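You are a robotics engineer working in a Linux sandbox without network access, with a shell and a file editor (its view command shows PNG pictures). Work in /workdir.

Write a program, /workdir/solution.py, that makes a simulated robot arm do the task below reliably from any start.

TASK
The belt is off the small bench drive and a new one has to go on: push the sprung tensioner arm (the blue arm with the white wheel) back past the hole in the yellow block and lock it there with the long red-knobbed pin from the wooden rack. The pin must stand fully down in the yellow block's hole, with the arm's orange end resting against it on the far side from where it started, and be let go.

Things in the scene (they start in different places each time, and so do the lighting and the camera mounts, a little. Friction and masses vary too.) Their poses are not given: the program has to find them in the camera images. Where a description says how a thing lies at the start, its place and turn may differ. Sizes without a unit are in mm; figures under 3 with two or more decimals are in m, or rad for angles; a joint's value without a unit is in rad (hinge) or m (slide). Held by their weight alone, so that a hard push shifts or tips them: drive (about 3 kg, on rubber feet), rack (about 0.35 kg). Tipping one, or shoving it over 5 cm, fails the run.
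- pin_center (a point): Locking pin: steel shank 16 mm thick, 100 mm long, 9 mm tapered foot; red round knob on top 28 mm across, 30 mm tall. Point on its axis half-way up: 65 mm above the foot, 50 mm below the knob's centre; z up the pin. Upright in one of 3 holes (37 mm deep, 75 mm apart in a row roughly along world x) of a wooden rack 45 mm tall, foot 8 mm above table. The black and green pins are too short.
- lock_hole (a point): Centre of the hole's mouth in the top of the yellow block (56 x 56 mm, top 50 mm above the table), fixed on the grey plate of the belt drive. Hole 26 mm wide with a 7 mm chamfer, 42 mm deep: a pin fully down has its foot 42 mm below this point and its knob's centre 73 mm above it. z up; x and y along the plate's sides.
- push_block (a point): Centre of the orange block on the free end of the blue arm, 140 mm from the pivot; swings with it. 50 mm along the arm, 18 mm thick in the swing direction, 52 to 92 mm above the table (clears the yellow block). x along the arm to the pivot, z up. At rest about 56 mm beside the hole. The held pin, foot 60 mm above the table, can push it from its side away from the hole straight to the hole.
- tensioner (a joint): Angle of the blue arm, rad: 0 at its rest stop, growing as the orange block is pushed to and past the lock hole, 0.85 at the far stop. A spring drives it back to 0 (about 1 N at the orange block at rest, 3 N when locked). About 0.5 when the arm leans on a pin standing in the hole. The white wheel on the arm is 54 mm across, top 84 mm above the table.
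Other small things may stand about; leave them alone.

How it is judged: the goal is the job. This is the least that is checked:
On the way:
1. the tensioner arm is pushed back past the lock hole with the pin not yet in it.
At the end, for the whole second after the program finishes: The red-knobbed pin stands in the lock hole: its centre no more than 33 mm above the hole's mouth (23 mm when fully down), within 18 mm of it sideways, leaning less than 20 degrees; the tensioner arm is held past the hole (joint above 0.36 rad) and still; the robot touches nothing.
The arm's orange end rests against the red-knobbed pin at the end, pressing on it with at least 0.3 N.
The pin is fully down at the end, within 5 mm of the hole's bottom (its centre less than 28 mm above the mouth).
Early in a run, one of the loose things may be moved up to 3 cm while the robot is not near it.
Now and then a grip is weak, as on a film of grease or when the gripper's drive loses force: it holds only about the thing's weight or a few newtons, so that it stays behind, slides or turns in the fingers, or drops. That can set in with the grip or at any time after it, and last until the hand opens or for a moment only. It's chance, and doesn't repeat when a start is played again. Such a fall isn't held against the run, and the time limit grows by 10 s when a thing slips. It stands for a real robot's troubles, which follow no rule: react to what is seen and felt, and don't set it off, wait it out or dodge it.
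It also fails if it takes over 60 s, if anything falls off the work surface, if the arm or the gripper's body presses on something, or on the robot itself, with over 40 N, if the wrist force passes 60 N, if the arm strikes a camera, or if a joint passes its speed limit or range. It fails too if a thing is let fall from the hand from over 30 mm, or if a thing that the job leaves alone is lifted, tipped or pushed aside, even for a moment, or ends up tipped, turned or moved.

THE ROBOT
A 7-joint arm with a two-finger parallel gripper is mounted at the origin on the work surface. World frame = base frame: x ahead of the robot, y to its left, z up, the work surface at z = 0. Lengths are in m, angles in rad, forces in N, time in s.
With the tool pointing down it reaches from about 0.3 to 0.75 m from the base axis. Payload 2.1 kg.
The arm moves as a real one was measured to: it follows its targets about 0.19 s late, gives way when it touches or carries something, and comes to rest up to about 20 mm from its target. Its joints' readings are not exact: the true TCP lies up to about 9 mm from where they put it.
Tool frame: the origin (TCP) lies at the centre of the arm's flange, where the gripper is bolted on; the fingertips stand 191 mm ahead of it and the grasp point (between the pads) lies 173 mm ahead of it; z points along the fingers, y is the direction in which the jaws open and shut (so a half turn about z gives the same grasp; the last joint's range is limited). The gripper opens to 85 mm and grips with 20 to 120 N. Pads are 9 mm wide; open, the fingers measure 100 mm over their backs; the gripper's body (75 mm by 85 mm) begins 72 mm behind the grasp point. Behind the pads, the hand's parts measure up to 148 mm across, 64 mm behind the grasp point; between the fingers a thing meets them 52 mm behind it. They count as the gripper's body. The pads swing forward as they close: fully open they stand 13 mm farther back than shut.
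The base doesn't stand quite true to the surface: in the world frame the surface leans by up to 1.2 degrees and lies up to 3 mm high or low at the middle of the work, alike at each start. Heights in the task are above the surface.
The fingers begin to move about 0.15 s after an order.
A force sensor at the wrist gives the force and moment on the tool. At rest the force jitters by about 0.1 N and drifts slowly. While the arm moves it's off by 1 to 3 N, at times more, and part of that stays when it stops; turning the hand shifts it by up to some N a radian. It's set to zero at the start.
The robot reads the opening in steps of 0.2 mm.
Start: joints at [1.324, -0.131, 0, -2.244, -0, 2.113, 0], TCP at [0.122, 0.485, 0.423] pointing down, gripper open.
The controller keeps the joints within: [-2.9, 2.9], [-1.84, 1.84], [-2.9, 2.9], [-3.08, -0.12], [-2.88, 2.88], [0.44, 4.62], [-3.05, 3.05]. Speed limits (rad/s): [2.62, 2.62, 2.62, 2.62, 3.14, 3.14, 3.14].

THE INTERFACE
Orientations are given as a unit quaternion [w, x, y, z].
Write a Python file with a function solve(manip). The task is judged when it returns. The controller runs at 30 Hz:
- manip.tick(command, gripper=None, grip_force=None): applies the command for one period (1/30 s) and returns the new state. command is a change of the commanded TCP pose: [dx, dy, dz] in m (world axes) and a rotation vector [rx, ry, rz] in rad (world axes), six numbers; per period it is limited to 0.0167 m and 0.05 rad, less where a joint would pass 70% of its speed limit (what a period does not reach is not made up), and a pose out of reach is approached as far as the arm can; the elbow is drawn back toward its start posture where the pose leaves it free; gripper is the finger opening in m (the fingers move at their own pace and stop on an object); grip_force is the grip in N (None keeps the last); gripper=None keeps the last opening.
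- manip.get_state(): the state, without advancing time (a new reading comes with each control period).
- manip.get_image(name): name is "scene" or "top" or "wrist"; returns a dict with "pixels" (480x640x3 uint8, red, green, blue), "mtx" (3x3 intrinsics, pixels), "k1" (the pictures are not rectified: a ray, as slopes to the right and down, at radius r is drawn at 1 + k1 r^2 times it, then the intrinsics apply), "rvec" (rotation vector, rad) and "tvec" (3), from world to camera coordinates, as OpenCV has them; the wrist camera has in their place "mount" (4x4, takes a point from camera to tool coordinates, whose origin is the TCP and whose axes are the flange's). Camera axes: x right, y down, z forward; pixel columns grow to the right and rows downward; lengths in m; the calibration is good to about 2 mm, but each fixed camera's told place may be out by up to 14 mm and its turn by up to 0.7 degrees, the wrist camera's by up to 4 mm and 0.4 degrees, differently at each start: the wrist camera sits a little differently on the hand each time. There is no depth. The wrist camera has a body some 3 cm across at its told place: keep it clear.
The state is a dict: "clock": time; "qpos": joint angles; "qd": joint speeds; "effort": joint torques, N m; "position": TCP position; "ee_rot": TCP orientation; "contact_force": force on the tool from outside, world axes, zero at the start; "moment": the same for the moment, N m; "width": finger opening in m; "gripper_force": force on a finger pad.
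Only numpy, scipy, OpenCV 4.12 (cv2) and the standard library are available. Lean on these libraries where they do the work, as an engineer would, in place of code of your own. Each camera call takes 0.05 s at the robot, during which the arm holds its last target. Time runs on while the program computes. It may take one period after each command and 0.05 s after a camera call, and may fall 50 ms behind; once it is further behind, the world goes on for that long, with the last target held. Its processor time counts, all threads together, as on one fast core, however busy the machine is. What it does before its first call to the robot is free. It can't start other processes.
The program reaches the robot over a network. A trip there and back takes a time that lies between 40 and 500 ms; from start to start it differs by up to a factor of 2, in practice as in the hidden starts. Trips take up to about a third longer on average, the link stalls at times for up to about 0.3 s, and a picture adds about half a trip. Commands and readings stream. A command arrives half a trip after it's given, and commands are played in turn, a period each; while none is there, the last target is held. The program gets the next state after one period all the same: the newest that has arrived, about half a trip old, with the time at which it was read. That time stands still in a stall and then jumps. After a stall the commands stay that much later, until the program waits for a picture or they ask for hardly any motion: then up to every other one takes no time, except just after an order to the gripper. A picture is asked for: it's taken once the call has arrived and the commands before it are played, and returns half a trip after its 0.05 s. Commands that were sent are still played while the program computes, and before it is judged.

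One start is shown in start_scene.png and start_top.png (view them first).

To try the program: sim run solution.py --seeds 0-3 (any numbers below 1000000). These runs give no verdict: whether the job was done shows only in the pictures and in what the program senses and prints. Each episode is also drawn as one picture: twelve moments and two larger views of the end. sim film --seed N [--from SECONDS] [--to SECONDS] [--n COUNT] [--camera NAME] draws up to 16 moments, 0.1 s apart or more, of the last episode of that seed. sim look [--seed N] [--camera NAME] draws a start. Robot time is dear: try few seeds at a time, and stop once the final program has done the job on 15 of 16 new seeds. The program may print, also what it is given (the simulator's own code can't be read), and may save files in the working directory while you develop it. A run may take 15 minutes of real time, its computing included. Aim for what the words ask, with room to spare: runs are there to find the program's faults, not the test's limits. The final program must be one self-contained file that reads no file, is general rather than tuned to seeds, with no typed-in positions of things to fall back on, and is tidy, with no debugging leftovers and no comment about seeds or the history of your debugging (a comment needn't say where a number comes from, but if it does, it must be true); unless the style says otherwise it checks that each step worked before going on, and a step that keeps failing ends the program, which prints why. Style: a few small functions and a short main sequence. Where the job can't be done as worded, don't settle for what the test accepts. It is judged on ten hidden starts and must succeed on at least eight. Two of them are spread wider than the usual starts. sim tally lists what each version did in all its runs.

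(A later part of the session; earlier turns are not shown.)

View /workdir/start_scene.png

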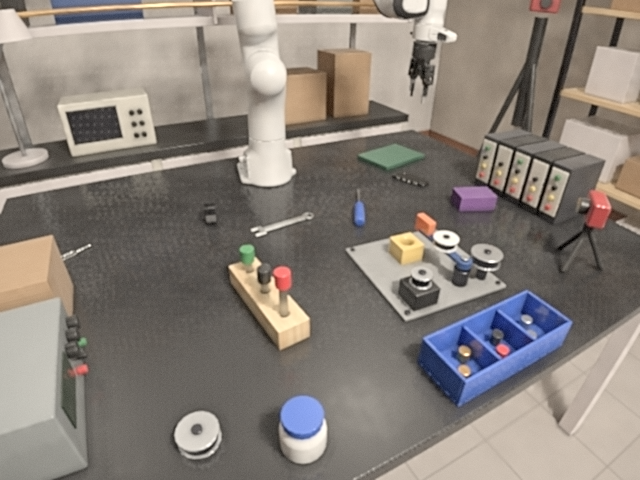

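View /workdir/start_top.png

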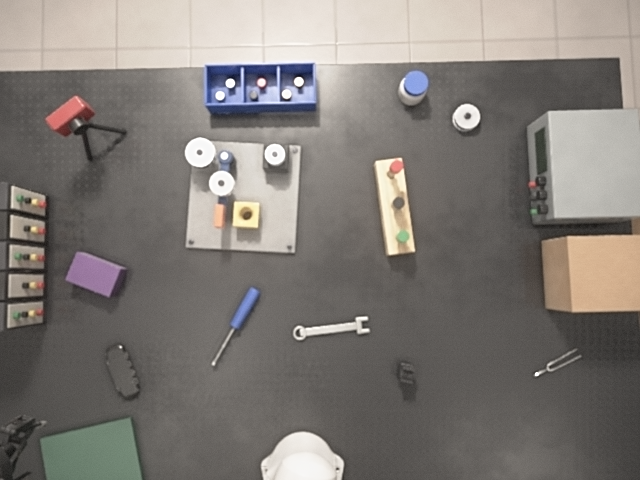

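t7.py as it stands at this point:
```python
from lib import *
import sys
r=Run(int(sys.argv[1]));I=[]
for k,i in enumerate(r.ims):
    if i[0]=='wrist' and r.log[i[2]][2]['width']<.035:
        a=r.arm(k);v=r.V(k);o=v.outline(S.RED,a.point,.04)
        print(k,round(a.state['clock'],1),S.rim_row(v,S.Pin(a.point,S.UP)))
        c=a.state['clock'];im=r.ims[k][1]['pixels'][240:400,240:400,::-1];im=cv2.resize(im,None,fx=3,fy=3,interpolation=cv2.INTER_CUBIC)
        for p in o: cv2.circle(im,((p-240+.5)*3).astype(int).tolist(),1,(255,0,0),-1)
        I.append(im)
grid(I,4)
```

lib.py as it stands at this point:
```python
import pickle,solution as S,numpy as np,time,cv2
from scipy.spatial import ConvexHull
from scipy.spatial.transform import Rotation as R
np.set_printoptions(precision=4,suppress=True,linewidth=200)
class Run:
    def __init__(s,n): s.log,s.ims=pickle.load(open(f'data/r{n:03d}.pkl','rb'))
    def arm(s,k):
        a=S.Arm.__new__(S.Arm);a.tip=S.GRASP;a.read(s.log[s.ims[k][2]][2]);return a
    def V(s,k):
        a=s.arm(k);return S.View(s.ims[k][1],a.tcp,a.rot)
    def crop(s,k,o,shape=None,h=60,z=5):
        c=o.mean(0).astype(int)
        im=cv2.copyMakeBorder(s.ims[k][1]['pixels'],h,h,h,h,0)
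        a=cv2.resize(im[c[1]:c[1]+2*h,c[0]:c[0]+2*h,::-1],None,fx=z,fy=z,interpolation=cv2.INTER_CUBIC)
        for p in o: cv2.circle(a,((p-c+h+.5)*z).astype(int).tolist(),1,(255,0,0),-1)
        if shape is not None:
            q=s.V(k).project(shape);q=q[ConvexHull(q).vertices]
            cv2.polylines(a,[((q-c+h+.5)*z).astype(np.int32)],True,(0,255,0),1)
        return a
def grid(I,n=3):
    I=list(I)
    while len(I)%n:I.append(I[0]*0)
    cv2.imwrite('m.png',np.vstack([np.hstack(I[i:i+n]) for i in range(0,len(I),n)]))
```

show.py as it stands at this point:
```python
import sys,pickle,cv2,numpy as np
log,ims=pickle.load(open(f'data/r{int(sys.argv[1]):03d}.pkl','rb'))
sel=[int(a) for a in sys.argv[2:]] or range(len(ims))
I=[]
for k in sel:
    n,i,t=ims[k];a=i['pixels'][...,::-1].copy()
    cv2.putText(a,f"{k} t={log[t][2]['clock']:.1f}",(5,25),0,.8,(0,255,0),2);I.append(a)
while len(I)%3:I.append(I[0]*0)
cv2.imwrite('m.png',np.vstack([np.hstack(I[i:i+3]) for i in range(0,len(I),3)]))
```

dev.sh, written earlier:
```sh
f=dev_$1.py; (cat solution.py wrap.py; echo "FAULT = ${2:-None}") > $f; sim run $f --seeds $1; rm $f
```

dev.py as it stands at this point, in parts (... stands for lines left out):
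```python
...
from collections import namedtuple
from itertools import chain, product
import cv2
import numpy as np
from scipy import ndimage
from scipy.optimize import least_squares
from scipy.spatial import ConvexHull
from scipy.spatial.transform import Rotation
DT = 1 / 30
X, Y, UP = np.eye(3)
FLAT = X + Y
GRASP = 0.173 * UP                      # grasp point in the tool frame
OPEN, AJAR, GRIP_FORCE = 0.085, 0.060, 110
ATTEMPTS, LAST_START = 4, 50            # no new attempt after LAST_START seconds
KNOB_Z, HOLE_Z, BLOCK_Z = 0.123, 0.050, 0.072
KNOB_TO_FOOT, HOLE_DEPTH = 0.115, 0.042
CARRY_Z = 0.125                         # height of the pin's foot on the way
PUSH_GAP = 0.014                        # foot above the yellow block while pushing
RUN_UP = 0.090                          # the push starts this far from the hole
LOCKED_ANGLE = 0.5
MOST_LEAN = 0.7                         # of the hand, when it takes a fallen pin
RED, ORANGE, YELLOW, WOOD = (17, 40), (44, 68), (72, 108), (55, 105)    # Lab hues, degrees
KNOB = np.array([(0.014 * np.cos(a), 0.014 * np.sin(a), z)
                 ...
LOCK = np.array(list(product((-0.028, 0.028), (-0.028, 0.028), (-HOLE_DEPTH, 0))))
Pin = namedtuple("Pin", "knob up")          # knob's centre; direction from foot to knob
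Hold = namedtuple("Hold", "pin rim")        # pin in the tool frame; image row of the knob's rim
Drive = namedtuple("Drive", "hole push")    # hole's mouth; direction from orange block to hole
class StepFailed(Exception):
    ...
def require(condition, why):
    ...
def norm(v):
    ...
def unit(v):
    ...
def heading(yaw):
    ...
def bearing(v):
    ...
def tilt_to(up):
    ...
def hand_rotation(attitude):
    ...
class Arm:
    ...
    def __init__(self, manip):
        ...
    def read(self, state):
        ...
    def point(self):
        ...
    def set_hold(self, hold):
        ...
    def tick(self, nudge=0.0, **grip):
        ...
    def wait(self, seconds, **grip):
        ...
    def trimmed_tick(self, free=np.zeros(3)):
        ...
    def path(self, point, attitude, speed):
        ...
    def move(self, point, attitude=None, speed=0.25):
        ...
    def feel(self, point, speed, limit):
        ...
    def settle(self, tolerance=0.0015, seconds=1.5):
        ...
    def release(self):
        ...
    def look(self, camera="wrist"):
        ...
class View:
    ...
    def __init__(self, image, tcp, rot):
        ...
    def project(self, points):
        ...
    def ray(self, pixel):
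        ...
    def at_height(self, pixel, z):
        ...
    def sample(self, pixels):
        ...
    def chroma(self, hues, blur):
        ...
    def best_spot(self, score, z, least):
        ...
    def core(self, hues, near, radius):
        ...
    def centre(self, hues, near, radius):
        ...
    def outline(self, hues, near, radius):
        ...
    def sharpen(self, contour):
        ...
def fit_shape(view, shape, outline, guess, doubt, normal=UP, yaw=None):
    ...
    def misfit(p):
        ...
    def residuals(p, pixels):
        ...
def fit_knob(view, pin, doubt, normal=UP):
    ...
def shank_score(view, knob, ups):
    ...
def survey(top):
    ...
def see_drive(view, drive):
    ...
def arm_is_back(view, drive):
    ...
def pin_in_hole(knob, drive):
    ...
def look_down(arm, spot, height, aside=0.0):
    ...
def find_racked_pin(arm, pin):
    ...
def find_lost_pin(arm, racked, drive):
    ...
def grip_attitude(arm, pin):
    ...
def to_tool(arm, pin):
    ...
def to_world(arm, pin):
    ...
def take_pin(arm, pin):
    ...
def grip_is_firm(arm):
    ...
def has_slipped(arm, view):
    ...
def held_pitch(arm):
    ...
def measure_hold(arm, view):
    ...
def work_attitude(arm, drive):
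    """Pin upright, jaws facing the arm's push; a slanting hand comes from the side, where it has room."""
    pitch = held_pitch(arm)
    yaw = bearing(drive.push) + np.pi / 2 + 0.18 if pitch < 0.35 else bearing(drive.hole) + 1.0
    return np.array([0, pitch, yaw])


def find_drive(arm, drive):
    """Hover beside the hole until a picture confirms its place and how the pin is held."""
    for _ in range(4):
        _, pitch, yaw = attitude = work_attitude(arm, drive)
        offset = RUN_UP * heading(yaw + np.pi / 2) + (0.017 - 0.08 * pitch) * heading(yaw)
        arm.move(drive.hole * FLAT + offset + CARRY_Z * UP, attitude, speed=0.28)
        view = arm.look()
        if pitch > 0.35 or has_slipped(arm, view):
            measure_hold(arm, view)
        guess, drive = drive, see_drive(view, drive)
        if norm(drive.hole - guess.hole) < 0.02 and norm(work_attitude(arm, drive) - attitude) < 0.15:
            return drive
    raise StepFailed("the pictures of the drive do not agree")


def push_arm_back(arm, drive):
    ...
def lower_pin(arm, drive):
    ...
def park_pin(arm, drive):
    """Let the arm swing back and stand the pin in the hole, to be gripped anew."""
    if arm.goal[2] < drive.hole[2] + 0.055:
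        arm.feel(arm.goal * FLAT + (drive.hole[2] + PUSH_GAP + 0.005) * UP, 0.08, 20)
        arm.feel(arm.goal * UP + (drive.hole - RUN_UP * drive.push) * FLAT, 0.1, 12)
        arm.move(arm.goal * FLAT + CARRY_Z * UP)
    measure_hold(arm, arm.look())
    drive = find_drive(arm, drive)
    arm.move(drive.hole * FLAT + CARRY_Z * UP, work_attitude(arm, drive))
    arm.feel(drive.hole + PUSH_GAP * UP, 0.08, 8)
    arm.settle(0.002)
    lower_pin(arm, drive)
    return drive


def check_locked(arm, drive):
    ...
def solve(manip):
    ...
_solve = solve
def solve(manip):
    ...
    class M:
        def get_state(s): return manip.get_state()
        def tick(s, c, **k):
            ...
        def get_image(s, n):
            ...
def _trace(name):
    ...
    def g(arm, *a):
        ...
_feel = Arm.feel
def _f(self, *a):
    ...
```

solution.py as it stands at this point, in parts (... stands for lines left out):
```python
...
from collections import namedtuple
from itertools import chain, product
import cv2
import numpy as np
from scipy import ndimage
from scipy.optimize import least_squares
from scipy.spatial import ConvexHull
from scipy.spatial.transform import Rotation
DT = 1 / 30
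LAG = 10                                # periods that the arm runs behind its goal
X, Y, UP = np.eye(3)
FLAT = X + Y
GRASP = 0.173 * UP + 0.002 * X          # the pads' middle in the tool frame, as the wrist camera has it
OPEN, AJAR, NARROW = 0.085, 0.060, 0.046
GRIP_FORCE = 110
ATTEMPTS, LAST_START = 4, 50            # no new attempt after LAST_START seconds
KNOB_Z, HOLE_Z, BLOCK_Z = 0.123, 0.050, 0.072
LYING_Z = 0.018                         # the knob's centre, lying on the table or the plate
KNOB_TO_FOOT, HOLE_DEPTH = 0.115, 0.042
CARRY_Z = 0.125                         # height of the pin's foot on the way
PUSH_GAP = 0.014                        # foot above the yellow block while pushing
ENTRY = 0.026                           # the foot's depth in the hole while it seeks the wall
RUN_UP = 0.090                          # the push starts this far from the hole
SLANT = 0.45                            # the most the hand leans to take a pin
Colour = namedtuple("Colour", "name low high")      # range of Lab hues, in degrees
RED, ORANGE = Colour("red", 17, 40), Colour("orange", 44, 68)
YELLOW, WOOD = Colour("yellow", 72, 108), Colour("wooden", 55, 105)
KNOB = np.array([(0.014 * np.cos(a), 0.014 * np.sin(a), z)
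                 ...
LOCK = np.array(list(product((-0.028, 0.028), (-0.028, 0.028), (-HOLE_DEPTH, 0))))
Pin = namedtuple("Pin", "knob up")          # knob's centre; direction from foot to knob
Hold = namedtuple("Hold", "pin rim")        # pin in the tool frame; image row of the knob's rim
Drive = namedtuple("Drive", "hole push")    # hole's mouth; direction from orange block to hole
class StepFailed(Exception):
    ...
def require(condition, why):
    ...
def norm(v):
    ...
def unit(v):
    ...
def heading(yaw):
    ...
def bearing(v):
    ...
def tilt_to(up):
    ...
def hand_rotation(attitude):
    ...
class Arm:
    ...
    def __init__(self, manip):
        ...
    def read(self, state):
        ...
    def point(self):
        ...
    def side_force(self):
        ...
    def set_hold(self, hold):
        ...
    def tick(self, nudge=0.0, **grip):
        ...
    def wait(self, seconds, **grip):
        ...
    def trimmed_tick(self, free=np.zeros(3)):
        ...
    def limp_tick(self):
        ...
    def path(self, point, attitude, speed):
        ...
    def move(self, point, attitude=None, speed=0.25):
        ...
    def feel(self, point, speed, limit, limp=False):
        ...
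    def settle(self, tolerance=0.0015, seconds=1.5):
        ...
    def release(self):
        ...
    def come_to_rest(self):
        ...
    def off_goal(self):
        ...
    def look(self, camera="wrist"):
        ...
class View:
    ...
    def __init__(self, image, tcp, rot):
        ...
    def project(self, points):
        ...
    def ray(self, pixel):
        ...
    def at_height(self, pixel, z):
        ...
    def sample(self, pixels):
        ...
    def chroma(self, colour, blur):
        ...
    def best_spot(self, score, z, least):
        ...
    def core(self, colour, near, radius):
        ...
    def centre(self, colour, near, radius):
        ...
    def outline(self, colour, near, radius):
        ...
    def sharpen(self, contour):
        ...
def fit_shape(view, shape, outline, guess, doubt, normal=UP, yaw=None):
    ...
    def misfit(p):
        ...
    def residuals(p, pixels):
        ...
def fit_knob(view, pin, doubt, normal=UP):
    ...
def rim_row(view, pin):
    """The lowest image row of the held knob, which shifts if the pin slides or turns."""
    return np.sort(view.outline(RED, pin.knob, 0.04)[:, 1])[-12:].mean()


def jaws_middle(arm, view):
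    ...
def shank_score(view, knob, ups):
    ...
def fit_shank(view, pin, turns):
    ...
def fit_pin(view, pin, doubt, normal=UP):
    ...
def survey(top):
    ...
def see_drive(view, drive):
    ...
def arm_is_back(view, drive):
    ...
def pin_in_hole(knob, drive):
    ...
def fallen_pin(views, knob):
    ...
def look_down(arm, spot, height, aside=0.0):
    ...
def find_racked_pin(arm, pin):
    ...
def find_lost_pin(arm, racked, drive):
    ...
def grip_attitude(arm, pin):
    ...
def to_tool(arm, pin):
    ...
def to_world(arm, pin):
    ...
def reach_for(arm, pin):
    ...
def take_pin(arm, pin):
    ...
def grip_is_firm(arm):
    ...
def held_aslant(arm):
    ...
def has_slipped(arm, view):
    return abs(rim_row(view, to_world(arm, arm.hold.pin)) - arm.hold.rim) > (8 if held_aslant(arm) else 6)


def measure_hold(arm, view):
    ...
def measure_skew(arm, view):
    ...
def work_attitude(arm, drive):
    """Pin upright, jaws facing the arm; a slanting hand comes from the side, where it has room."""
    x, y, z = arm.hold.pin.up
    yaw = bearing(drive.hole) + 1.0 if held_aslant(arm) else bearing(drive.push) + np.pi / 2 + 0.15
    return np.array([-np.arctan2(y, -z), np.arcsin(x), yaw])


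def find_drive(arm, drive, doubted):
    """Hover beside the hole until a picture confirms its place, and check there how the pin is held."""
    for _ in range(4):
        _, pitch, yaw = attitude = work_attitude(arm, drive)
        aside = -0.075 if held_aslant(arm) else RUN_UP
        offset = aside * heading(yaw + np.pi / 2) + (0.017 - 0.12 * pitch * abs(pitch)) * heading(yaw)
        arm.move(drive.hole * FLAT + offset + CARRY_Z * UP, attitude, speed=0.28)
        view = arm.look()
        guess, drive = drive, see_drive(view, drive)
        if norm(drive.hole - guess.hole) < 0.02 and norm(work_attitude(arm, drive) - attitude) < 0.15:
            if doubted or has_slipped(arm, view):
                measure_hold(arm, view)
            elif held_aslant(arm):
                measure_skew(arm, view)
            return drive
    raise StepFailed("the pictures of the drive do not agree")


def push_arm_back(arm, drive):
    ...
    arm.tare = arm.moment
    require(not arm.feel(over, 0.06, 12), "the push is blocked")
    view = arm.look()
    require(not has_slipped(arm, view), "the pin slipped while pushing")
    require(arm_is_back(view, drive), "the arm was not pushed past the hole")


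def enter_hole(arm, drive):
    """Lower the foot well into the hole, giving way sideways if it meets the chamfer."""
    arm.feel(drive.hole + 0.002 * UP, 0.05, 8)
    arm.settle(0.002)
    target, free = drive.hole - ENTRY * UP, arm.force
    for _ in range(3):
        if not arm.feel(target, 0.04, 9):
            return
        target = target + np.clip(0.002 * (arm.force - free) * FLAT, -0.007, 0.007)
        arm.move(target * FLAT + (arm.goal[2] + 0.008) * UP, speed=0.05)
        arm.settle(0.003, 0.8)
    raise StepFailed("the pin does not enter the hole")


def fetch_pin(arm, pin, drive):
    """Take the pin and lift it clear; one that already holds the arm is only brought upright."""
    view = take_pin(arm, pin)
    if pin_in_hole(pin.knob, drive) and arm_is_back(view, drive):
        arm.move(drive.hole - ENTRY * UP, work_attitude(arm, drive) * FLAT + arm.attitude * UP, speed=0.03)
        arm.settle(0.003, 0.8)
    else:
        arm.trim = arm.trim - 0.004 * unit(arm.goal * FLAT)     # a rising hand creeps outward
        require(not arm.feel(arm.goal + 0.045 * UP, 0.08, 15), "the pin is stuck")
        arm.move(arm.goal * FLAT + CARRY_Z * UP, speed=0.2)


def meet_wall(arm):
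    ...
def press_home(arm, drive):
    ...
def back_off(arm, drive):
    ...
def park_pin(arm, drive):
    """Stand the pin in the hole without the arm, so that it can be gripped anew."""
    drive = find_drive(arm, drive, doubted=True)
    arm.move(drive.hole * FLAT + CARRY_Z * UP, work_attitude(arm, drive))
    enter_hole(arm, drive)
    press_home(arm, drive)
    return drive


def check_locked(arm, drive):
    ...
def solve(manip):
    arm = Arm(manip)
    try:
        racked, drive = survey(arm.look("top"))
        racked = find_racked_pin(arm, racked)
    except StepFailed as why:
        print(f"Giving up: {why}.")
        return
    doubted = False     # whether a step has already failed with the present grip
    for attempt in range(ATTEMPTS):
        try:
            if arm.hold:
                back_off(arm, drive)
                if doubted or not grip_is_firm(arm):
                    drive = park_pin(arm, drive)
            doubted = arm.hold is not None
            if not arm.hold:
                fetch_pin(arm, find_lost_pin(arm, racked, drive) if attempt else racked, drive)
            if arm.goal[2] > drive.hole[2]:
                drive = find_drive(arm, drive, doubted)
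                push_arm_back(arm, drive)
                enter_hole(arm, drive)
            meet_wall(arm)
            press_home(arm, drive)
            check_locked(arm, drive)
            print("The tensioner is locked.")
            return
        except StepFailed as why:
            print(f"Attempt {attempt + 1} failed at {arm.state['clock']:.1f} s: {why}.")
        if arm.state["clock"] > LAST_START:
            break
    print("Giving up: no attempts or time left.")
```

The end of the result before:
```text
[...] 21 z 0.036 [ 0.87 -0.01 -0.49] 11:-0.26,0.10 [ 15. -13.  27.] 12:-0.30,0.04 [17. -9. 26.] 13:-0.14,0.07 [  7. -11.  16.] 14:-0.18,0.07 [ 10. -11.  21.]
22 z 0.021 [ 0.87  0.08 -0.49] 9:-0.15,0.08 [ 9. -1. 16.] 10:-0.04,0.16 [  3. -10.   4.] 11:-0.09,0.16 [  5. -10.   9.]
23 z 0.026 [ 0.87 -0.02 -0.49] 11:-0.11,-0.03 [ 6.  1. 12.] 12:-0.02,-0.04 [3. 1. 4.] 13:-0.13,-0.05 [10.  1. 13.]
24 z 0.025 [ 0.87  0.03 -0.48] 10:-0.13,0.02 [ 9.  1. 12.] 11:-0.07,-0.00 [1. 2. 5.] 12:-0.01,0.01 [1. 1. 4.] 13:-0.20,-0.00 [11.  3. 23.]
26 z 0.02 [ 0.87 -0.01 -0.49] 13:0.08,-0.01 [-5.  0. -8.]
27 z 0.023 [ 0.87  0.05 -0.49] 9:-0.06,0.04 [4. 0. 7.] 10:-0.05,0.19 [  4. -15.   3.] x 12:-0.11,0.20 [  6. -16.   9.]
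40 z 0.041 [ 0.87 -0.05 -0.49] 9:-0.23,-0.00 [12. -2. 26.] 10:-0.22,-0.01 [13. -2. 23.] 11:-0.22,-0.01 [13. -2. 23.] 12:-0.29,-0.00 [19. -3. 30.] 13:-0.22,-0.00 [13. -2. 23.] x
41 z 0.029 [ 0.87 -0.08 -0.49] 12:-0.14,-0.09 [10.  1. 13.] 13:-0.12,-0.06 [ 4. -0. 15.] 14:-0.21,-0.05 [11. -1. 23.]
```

```bash
cd /workdir && python3 - <<'E'
s=open('solution.py').read()
a=s.index("def enter_hole");b=s.index("def fetch_pin")
s=s[:a]+'''def enter_hole(arm, drive):
    """Lower the foot well into the hole; if blocked, try to either side in the plane where the pin can turn."""
    arm.feel(drive.hole + 0.002 * UP, 0.05, 8)
    arm.settle(0.002)
    target, free = drive.hole - ENTRY * UP, arm.force
    if not arm.feel(target, 0.04, 9):
        return
    ahead = heading(arm.attitude[2])
    step = np.copysign(0.011, (arm.force - free) @ ahead) * ahead
    for target in (target + step, target - step):
        arm.move(arm.goal + 0.008 * UP, speed=0.08)
        arm.move(target * FLAT + arm.goal * UP, speed=0.08)
        arm.settle(0.003, 0.8)
        if not arm.feel(target, 0.04, 9):
            return
    raise StepFailed("the pin does not enter the hole")


'''+s[b:]
open('solution.py','w').write(s)
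E
bash dev.sh 107 "('find_drive',25,0.05,14)" > o2 2>&1 & bash dev.sh 109 "('find_drive',0,None,0)" > o3 2>&1 &  wait; cat o2 o3; sim tally | tail -3
```

```text
seed 107: ran (52.63 s, 0.69 s of it while the program computed)
  peaks (forces smoothed over 0.04 s; joint_speed as a share of its limit): {'wrist_N': 10.13, 'joint_speed': 0.44}
  printed:
      5.4 find_racked_pin tip [ 0.5495 -0.3664  0.2128] w 0.0855 Pin(knob=array([ 0.5057, -0.3571,  0.123 ]), up=array([0., 0., 1.])) 
     10.5 take_pin tip [ 0.5083 -0.3563  0.0056] w 0.0254  (array([ 0.0012,  0.    , -0.0066]), array([ 0.002,  0.   , -1.   ]), 361.2)
    INJECTED at 13.0
    Attempt 1 failed at 14.1 s: the pin has left the fingers.
          release: side force [0.4 0.5 0. ] spring mm [ 8.9 62.6 -1.5]
     18.7 find_lost_pin tip [ 0.6833 -0.1194  0.236 ] w 0.0850 Pin(knob=array([ 0.6261, -0.0592,  0.046 ]), up=array([0.6209, 0.7399, 0.2588])) 
     31.8 take_pin tip [ 0.5569 -0.1346  0.0003] w 0.0231  (array([-0.0003, -0.0004,  0.0046]), array([ 0.7563,  0.025 , -0.6538]), 327.8)
     36.6 find_drive tip [ 0.5885 -0.0502  0.1135] w 0.0231 Drive(hole=array([0.5549, 0.0336, 0.0504]), push=array([ 0.4   , -0.9165, -0.    ])) 
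    Attempt 2 failed at 42.0 s: the pin slipped while pushing.
     44.0 back_off tip [0.5209 0.1084 0.0739] w 0.0231  
     46.1 measure_hold tip [ 0.5812 -0.0834  0.1273] w 0.0231  (array([-0.0002,  0.0002,  0.0063]), array([ 0.8195,  0.0333, -0.5721]), 328.0)
     46.1 find_drive tip [ 0.5812 -0.0834  0.1273] w 0.0231 Drive(hole=array([0.5541, 0.0326, 0.05  ]), push=array([ 0.4027, -0.9153, -0.    ])) 
    Attempt 3 failed at 51.2 s: the pin slipped while pushing.
    Giving up: no attempts or time left.
    saved data/r042.pkl clock 51.1833
seed 107 drawn, picture: /workdir/pics/film_44_107.png
1 run
seed 109: ran (52.81 s, 0.43 s of it while the program computed)
  peaks (forces smoothed over 0.04 s; joint_speed as a share of its limit): {'wrist_N': 13.06, 'joint_speed': 0.41}
  printed:
      4.7 find_racked_pin tip [ 0.6374 -0.2425  0.213 ] w 0.0855 Pin(knob=array([ 0.5954, -0.225 ,  0.123 ]), up=array([0., 0., 1.])) 
     10.0 take_pin tip [ 0.5971 -0.2248  0.0087] w 0.0252  (array([ 0.0025, -0.0025, -0.0047]), array([ 0.0056,  0.    , -1.    ]), 360.8)
     15.3 find_drive tip [0.4206 0.2644 0.1229] w 0.0252 Drive(hole=array([0.4302, 0.1927, 0.0493]), push=array([ 0.0562, -0.9984, -0.    ])) 
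    Attempt 1 failed at 15.3 s: the grip has gone weak.
     15.5 back_off tip [0.4205 0.2646 0.1228] w 0.0252  
     16.5 measure_hold tip [0.4026 0.2791 0.1214] w 0.0252  (array([ 0.0034, -0.0023, -0.0028]), array([ 0.112 ,  0.0139, -0.9936]), 361.8)
     16.5 find_drive tip [0.4026 0.2791 0.1214] w 0.0252 Drive(hole=array([0.4311, 0.1917, 0.0495]), push=array([ 0.0617, -0.9981, -0.    ])) 
     20.3   felt (0.04, 9) [0.4365 0.1938 0.048 ]
     23.0 enter_hole tip [0.4156 0.1907 0.0291] w 0.0252  
     24.4   felt (0.025, 7) [0.416  0.1943 0.0059]
          release: side force [-1.7 -1.  -0. ] spring mm [0.2 1.3 0.3]
     26.0 press_home tip [0.4201 0.1963 0.161 ] w 0.0850  
     26.0 park_pin tip [0.4201 0.1963 0.161 ] w 0.0850 Drive(hole=array([0.4311, 0.1917, 0.0495]), push=array([ 0.0617, -0.9981, -0.    ])) 
          release: side force [-0.8  0.1 -0. ] spring mm [-2.  -0.9 28.5]
     29.9 find_lost_pin tip [0.4573 0.1405 0.2437] w 0.0850 Pin(knob=array([0.3925, 0.1919, 0.114 ]), up=array([-0.3765,  0.002 ,  0.9264])) 
     35.8 take_pin tip [0.4447 0.1976 0.0126] w 0.0251  (array([-0.0029, -0.0025, -0.0051]), array([-0.0063,  0.    , -1.    ]), 351.1)
     39.1 find_drive tip [0.4347 0.2786 0.1171] w 0.0251 Drive(hole=array([0.4305, 0.1926, 0.0495]), push=array([ 0.0734, -0.9973, -0.    ])) 
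     43.5 push_arm_back tip [0.426  0.2061 0.065 ] w 0.0251  
     46.1 enter_hole tip [0.4304 0.1921 0.0254] w 0.0251  
     47.2 meet_wall tip [0.4293 0.1977 0.0255] w 0.0251  
     48.4   felt (0.025, 7) [0.4317 0.2005 0.0077]
          release: side force [-1.2 -0.6  0. ] spring mm [ 0.3 -0.3  0.1]
     50.0 press_home tip [0.4393 0.2034 0.1547] w 0.0850  
    FINAL knob offset mm 26.9 dz -0.8
     51.3 check_locked tip [0.4749 0.2118 0.2113] w 0.0850  
    The tensioner is locked.
    saved data/r043.pkl clock 51.3083
seed 109 drawn, picture: /workdir/pics/film_45_109.png
1 run
version 30, dev_107.py: 1 runs, on seeds 107; peak wrist force 10 N, highest fall 100 mm, largest shift of a thing to be left alone 2 mm
version 31, dev_109.py: 1 runs, on seeds 109; peak wrist force 13 N, highest fall 0 mm, largest shift of a thing to be left alone 2 mm
The program as it stands hasn't run.
```

```bash
cd /workdir && python3 t7.py 42; cp m.png m1.png;  python3 - <<'E'
from lib import *
r=Run(43);print([(k,round(r.log[i[2]][2]['clock'],1),round(r.log[i[2]][2]['width'],3)) for k,i in enumerate(r.ims)])
import os
n=len(r.ims);os.system(f'python3 show.py 43 6 7 {n-6} {n-4} {n-2} {n-1}')
E
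```

View /workdir/m1.png

View /workdir/m.png

```text
4 10.5 361.16298766125414
11 31.8 327.79661864641247
12 36.6 330.03767232133526
13 42.0 385.9853267565257
14 46.1 328.01269771873996
15 51.2 350.6979793523022
[(0, 0.4, 0.085), (1, 4.7, 0.085), (2, 6.3, 0.06), (3, 8.8, 0.06), (4, 10.0, 0.025), (5, 14.8, 0.025), (6, 15.3, 0.025), (7, 16.5, 0.025), (8, 28.5, 0.085), (9, 29.9, 0.085), (10, 32.0, 0.06), (11, 34.6, 0.06), (12, 35.8, 0.025), (13, 39.1, 0.025), (14, 43.5, 0.025), (15, 51.3, 0.085)]
```

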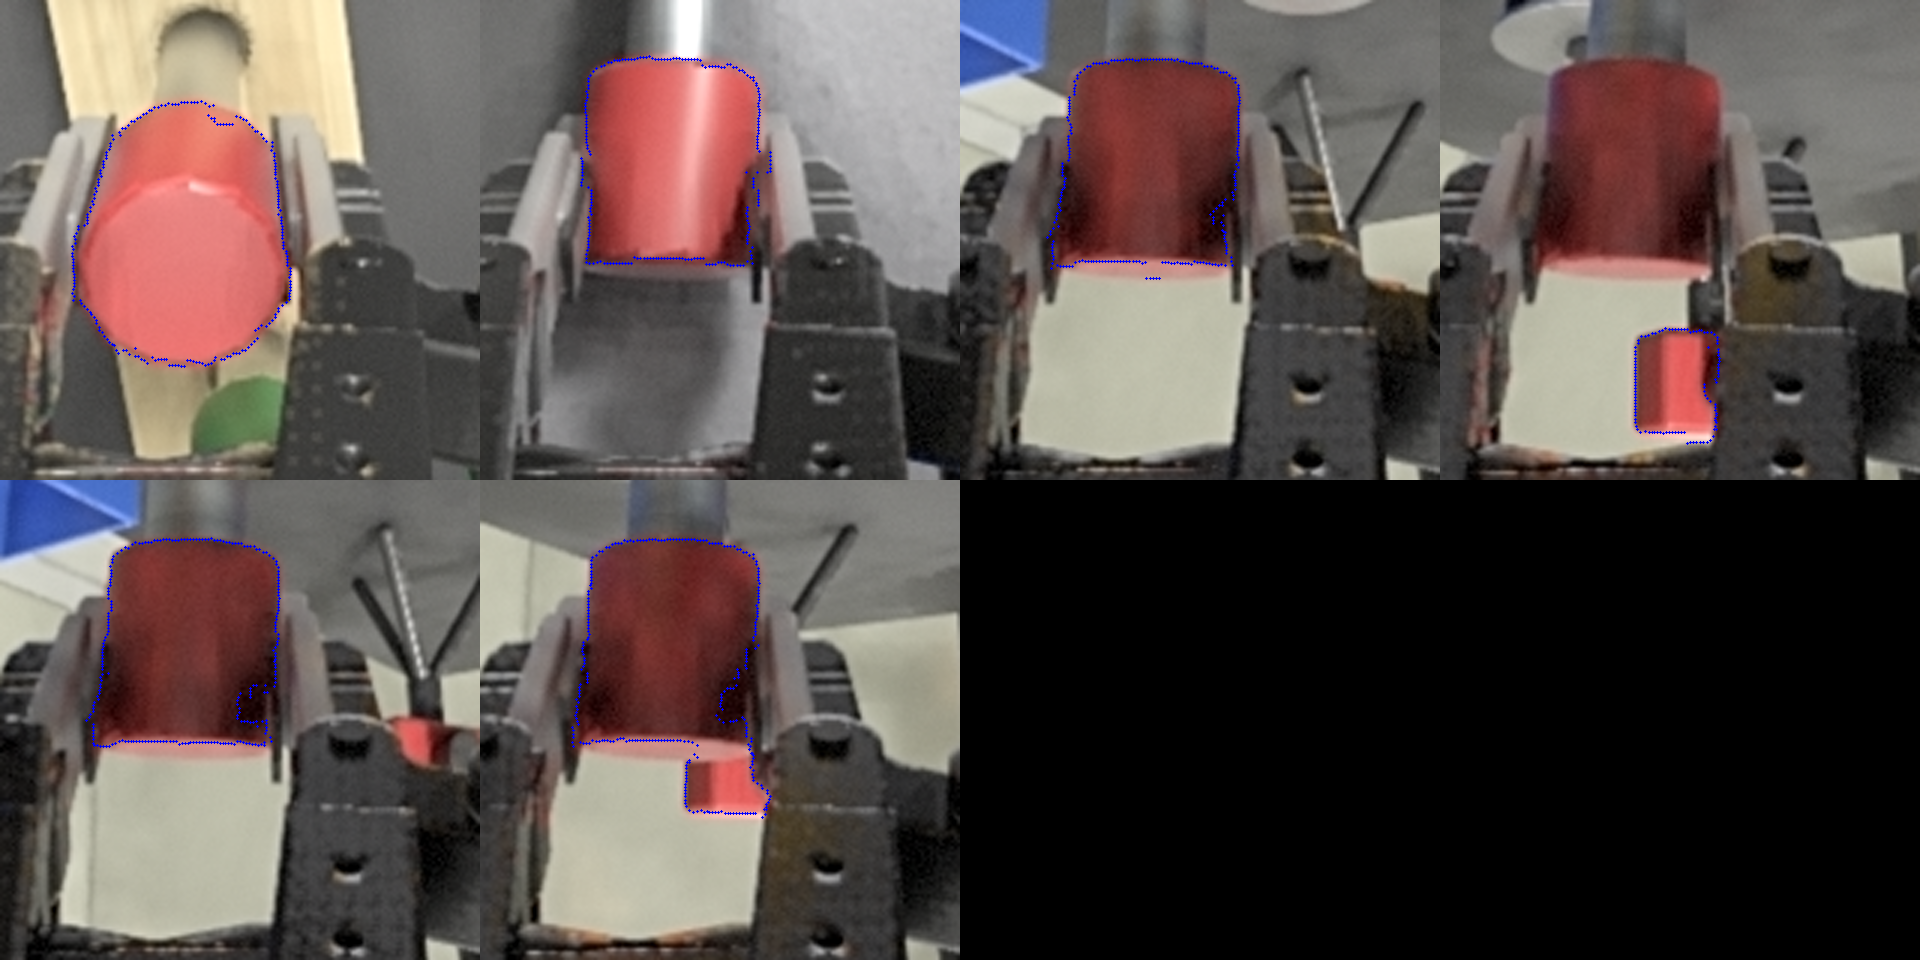

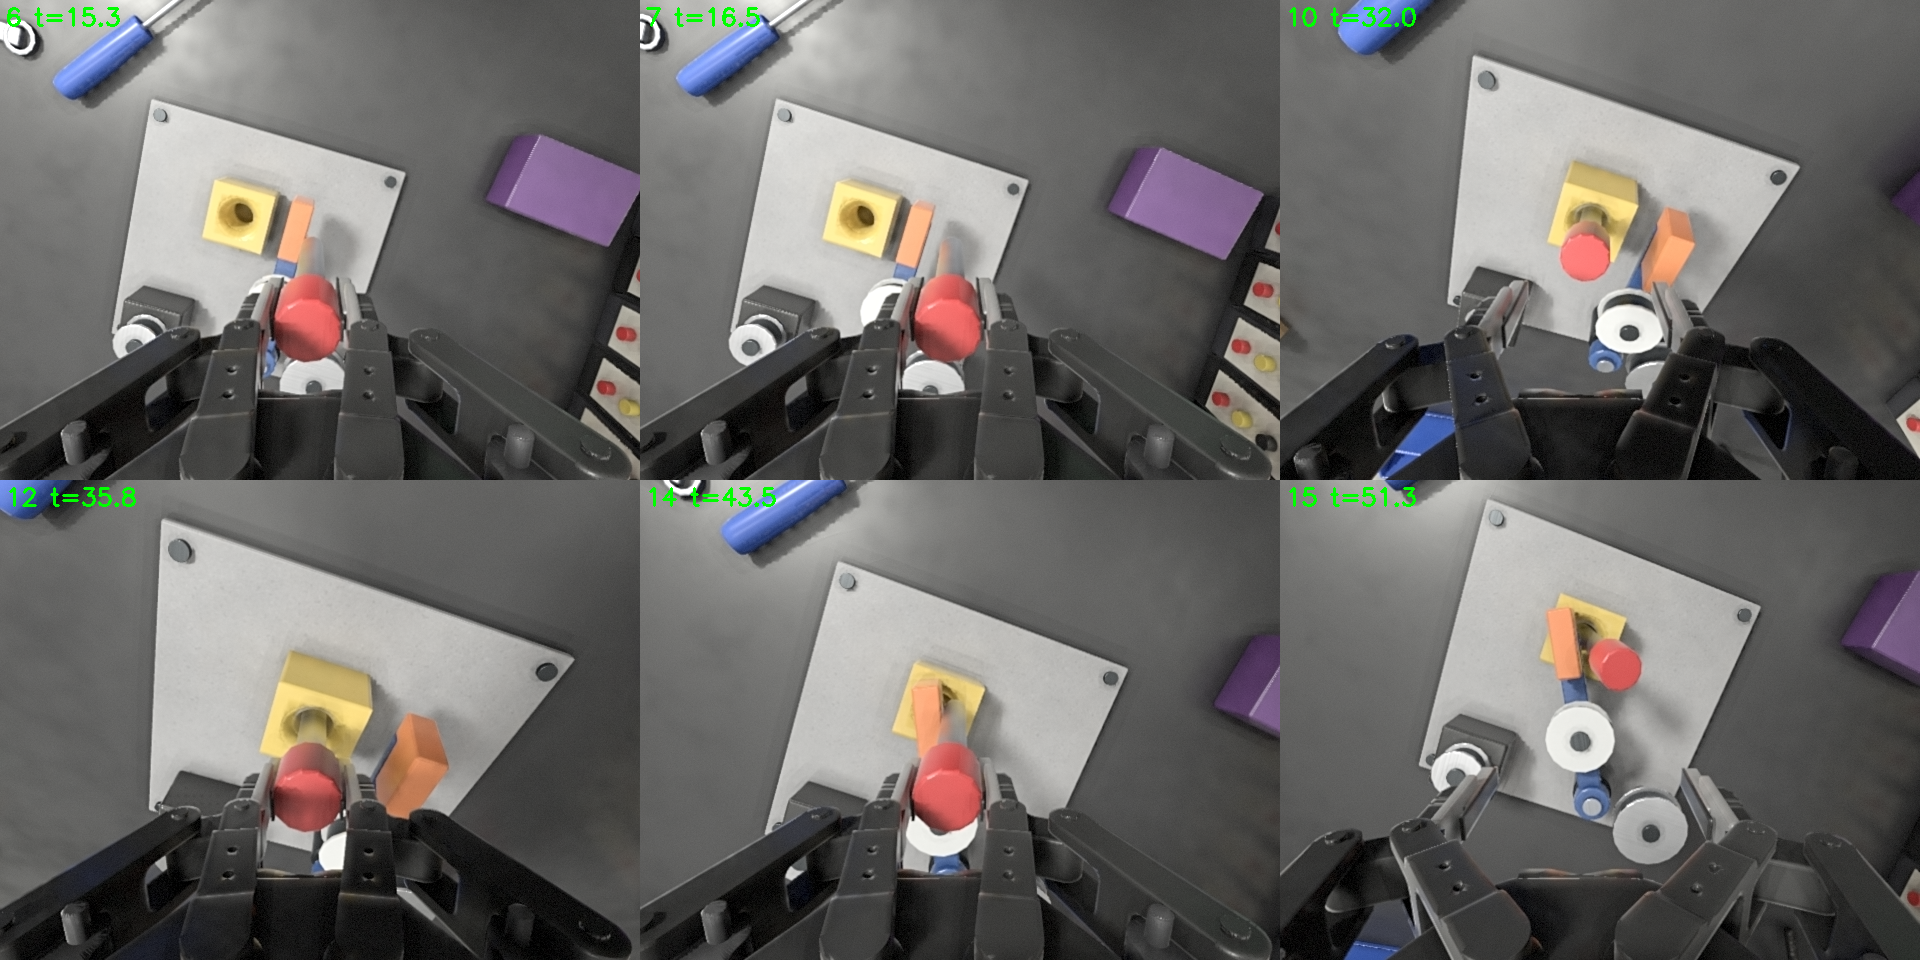

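```bash
cd /workdir && cat > t11.py <<'E'
from lib import *
import sys
r=Run(int(sys.argv[1]))
for c,k,s in r.log[::3]:
    if float(sys.argv[2])<s['clock']<float(sys.argv[3]):
        rot=R.from_quat(s['ee_rot'],scalar_first=True);l=rot.apply([0,0,.285]);p=s['position']+l
        print(f"{s['clock']:.1f}",(p*1e3).round(1),(np.cross(s['moment'],l)/(l@l))[:2].round(1),np.round(s['contact_force'][2],1),np.degrees(l[:2]/.285).round(1),round(s['width'],4))
E
python3 t11.py 43 45.5 49.2; echo; python3 t11.py 36 22.5 26.4
```

```text
45.5 [431.4 189.9  41.3] [-1.2  3.1] -1.1 [-0.3  0.2] 0.0251
45.6 [431.5 189.8  36.8] [-1.1  3.2] -0.9 [-0.4  0.2] 0.0251
45.7 [431.3 189.7  32.7] [-1.1  3.1] -1.0 [-0.4  0.2] 0.0251
45.8 [431.2 189.5  28.3] [-1.   3.2] -1.2 [-0.4  0.1] 0.0251
45.9 [431.1 189.6  25.3] [-1.   3.3] -1.2 [-0.4  0.1] 0.0251
46.0 [431.2 189.7  23.7] [-1.   3.1] -0.7 [-0.4  0.1] 0.0251
46.1 [431.1 189.7  23.2] [-1.   3.1] -0.8 [-0.4  0. ] 0.0251
46.2 [431.2 189.7  23.2] [-1.   3.1] -0.7 [-0.4  0. ] 0.0251
46.3 [431.2 189.7  23.2] [-1.  3.] -0.8 [-0.4  0. ] 0.0251
46.4 [431.  189.9  23.2] [-0.9  2.9] -0.7 [-0.4  0. ] 0.0251
46.5 [430.8 190.6  23.2] [-0.8  2.9] -1.1 [-0.4  0. ] 0.0251
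46.6 [430.4 191.6  23.2] [-0.7  3. ] -1.5 [-0.4  0. ] 0.0251
46.7 [430.2 192.5  23.2] [-0.6  3. ] -1.6 [-0.4  0. ] 0.0251
46.8 [429.9 193.4  23.2] [-0.3  2.5] -1.2 [-0.4  0. ] 0.0251
46.9 [430.  193.9  23.3] [-0.2  2.5] -1.2 [-0.3  0.1] 0.0251
47.0 [430.  194.6  23.3] [-0.   2.4] -1.3 [-0.3  0.1] 0.0251
47.1 [430.  195.2  23.4] [0.4 1.5] -1.2 [-0.3  0.1] 0.0251
47.2 [430.1 195.3  23.4] [0.4 1.2] -1.1 [-0.2  0.1] 0.0251
47.3 [430.1 195.5  23.4] [0.6 1. ] -1.2 [-0.2  0.1] 0.0251
47.4 [430.1 195.7  23.4] [0.7 0.7] -1.0 [-0.2  0.1] 0.0251
47.5 [430.3 195.8  23.4] [0.7 0.8] -0.5 [-0.2  0.1] 0.0251
47.6 [430.5 196.1  23.1] [0.7 1. ] -0.8 [-0.2  0.1] 0.0251
47.7 [430.9 196.6  22.6] [0.6 1.2] -0.8 [-0.1  0.1] 0.0251
47.8 [431.4 197.2  21.5] [0.5 1.5] -0.7 [-0.   0.2] 0.0251
47.9 [431.8 197.5  19.3] [0.4 1.1] -0.5 [-0.   0.2] 0.0251
48.0 [431.9 197.7  16.6] [0.3 0.9] -0.3 [-0.1  0.1] 0.0251
48.1 [432.1 197.8  13.6] [0.3 0.8] 0.1 [-0.1  0.1] 0.0251
48.2 [432.2 197.9  10.5] [0.2 0.7] -0.5 [-0.2  0. ] 0.0251
48.3 [432.2 198.    8. ] [0.2 0.6] -0.5 [-0.2  0. ] 0.0251
48.4 [433.1 198.4   5.7] [-1.8 -0.7] 5.7 [-0.1  0. ] 0.0251
48.5 [433.1 198.4   5.6] [-1.8 -0.7] 6.5 [-0.1  0. ] 0.0251
48.6 [433.2 198.3   5.6] [-2.  -0.7] 6.4 [-0.1  0.1] 0.0251
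48.7 [433.2 198.4   5.8] [-0.4  0.1] -0.4 [-0.1  0.1] 0.0266
48.8 [433.  198.6   5.7] [0.1 0.1] 0.2 [-0.1  0.1] 0.0362
48.9 [433.1 198.4   5.6] [0.1 0.2] 0.3 [-0.1  0.1] 0.0462
49.0 [433.2 198.2   5.6] [0.1 0.2] 0.3 [-0.1  0. ] 0.0544
49.1 [433.3 198.1   5.7] [0.  0.1] 0.3 [-0.1  0.1] 0.071

22.5 [521.6 177.1  33.1] [-1.4  4.7] -0.6 [0.1 0.3] 0.0252
22.6 [521.7 177.2  28.7] [-1.5  4.7] -0.3 [0.1 0.3] 0.0252
22.7 [521.7 177.2  25.9] [-1.7  4.9] -0.6 [-0.   0.3] 0.0252
22.8 [521.7 177.3  24.8] [-1.8  5. ] -0.4 [-0.   0.3] 0.0252
22.9 [521.6 177.3  24.6] [-1.8  5. ] -0.5 [-0.   0.3] 0.0252
23.0 [521.7 177.3  24.7] [-1.7  4.8] -0.7 [-0.   0.3] 0.0252
23.1 [521.7 177.4  24.7] [-1.6  3.9] -0.5 [-0.   0.3] 0.0252
23.2 [521.6 177.5  24.7] [-1.4  3.3] -0.7 [-0.   0.3] 0.0252
23.3 [521.6 177.8  24.7] [-1.2  3.2] -1.0 [-0.   0.3] 0.0252
23.4 [521.3 178.5  24.7] [-0.8  3.2] -1.1 [-0.   0.3] 0.0252
23.5 [521.1 179.6  24.7] [-0.6  3.3] -1.6 [-0.   0.3] 0.0252
23.6 [520.8 180.8  24.7] [-0.6  3.3] -1.7 [-0.   0.3] 0.0252
23.7 [520.6 181.9  24.7] [-0.4  3.2] -1.4 [0.  0.4] 0.0252
23.8 [520.4 183.1  24.8] [-0.4  3.2] -1.3 [0.  0.4] 0.0252
23.9 [520.2 184.1  24.8] [-0.3  3.2] -1.0 [0.  0.4] 0.0252
24.0 [519.9 185.3  24.8] [-0.2  3.2] -1.4 [0.1 0.4] 0.0252
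24.1 [519.8 186.4  24.9] [-0.2  3.1] -1.4 [0.1 0.4] 0.0252
24.2 [519.6 187.4  25. ] [-0.2  1.8] -1.0 [0.1 0.4] 0.0252
24.3 [519.5 187.6  24.9] [-0.4  1.1] -1.0 [0.1 0.4] 0.0252
24.4 [519.5 187.6  24.9] [-0.3  0.9] -0.9 [0.1 0.4] 0.0252
24.5 [519.5 187.7  24.9] [-0.3  0.2] -0.8 [0.1 0.4] 0.0252
24.6 [519.4 187.9  24.9] [-0.4 -0.4] -0.7 [0.1 0.4] 0.0252
24.7 [519.4 187.8  24.9] [-0.3 -0.6] -0.8 [0.1 0.4] 0.0252
24.8 [519.4 187.9  24.9] [-0.3 -0.8] -0.5 [0.1 0.4] 0.0252
24.9 [519.2 187.9  24.8] [-0.3 -0.8] -0.4 [0.1 0.4] 0.0252
25.0 [519.1 187.9  24.7] [ 0.1 -0.5] -0.1 [0.1 0.4] 0.0252
25.1 [518.9 187.9  24.2] [ 0.2 -0.4] 0.0 [0.1 0.4] 0.0252
25.2 [518.9 187.9  22.7] [ 0.2 -0.1] -0.0 [0.1 0.4] 0.0252
25.3 [518.8 187.9  22. ] [ 0.2 -0. ] -0.0 [0.1 0.4] 0.0252
25.4 [518.6 187.8  17.3] [0.2 0.3] -0.2 [0.1 0.4] 0.0252
25.5 [518.3 187.9  14.1] [0.1 0.4] -0.3 [0.1 0.4] 0.0252
25.6 [518.2 187.9  11.3] [0.2 0.5] -0.2 [0.1 0.4] 0.0252
25.7 [518.  187.9   8.1] [0.1 0.6] -0.3 [0.1 0.4] 0.0252
25.8 [518.6 188.1   7.7] [-1.6 -1.2] 5.5 [0.2 0.4] 0.0252
25.9 [518.6 188.1   7.7] [-1.7 -1. ] 5.5 [0.2 0.4] 0.0252
26.0 [518.7 188.1   7.6] [-2.2 -1.5] 7.7 [0.2 0.5] 0.0252
26.1 [518.9 188.1   7.8] [-2.1 -1.3] 5.0 [0.3 0.5] 0.0252
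26.2 [519.  188.2   7.9] [-0.1  0.2] -1.6 [0.3 0.5] 0.0267
26.3 [519.  188.3   7.9] [0.1 0. ] -0.4 [0.3 0.5] 0.0364
```

```bash
cd /workdir && python3 - <<'E'
s=open('solution.py').read()
def rep(a,b):
    global s
    assert s.count(a)==1,a
    s=s.replace(a,b)
rep("def find_drive(arm, drive, doubted):","def find_drive(arm, drive):")
rep("if doubted or has_slipped","if has_slipped")
rep("find_drive(arm, drive, doubted=True)","find_drive(arm, drive)")
rep("find_drive(arm, drive, doubted)","find_drive(arm, drive)")
rep('''    """The lowest image row of the held knob, which shifts if the pin slides or turns."""
    return np.sort(view.outline(RED, pin.knob, 0.04)[:, 1])[-12:].mean()
''','''    """Image row of the held knob's upper rim, or its lower one seen side-on; it shifts if the pin slips."""
    rows = np.sort(view.outline(RED, pin.knob, 0.018)[:, 1])
    side_on = unit(view.eye - pin.knob) @ pin.up < 0.6
    return (rows[:12] if side_on else rows[-12:]).mean()
''')
rep("(8 if held_aslant(arm) else 6)","6")
open('solution.py','w').write(s)
from lib import *
for n in range(8,44):
    r=Run(n);pin=None;out=[]
    for k,i in enumerate(r.ims):
        if i[0]!='wrist' or i[2]>=len(r.log):continue
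        a=r.arm(k);w=a.state['width']
        if not .015<w<.035: pin=None;continue
        v=r.V(k)
        try:
            if pin is None:
                sl=abs(a.rot.apply(S.UP)[2])<.92
                pin=S.Pin(S.GRASP,np.array([.87,0,-.49]) if sl else -S.UP);r0=S.rim_row(v,S.to_world(a,pin));out.append('|A' if sl else '|')
            else: out.append(f"{S.rim_row(v,S.to_world(a,pin))-r0:.0f}")
        except S.StepFailed: out.append('x')
    print(n,*out,end=' ;  ')
for u in (0,.2,.35,.5,.7,.87): print(u,round(S.unit(np.array([-.072,-.007,.02])-S.GRASP)@[u,0,-np.sqrt(1-u*u)],2))
E
```

```text
8 | -1 1 ;  9 | 0 0 2 ;  10 | 0 1 1 ;  11 | -0 0 |A 3 3 ;  12 | | | | 1 0 ;  13 | -1 0 0 ;  14 | | 1 1 ;  15 | ;  16 | 0 1 0 ;  17 | ;  18 | -13 -14 -15 | ;  19 | -0 1 |A 1 1 1 ;  20 | |A 0 0 6 -5 6 ;  21 | |A 1 -0 -0 ;  22 | |A 0 -0 ;  23 | -1 -0 |A 1 1 ;  24 | |A -0 -0 -0 ;  25 | -0 -0 -0 -17 -15 -17 ;  26 | 0 3 1 |A ;  27 | |A 0 -2 0 ;  28 | 1 1 0 ;  29 | 2 2 2 2 3 ;  30 | 1 1 1 ;  31 | 2 2 2 -19 -17 -19 ;  32 | 2 -1 -1 ;  33 | -0 -1 -0 ;  34 | 0 -1 0 0 ;  35 | | -1 -1 1 ;  36 | 1 0 0 0 ;  37 | 0 0 0 0 ;  38 | -0 -2 0 -4 1 -4 | -1 0 ;  39 | | -0 -3 0 ;  40 | |A -0 -0 -0 0 0 ;  41 | -5 -5 |A -0 -1 ;  42 | |A 0 0 0 0 ;  43 | 0 0 1 | -0 0 ;  0 0.9
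0.2 0.79
0.35 0.69
0.5 0.56
0.7 0.34
0.87 0.07
```

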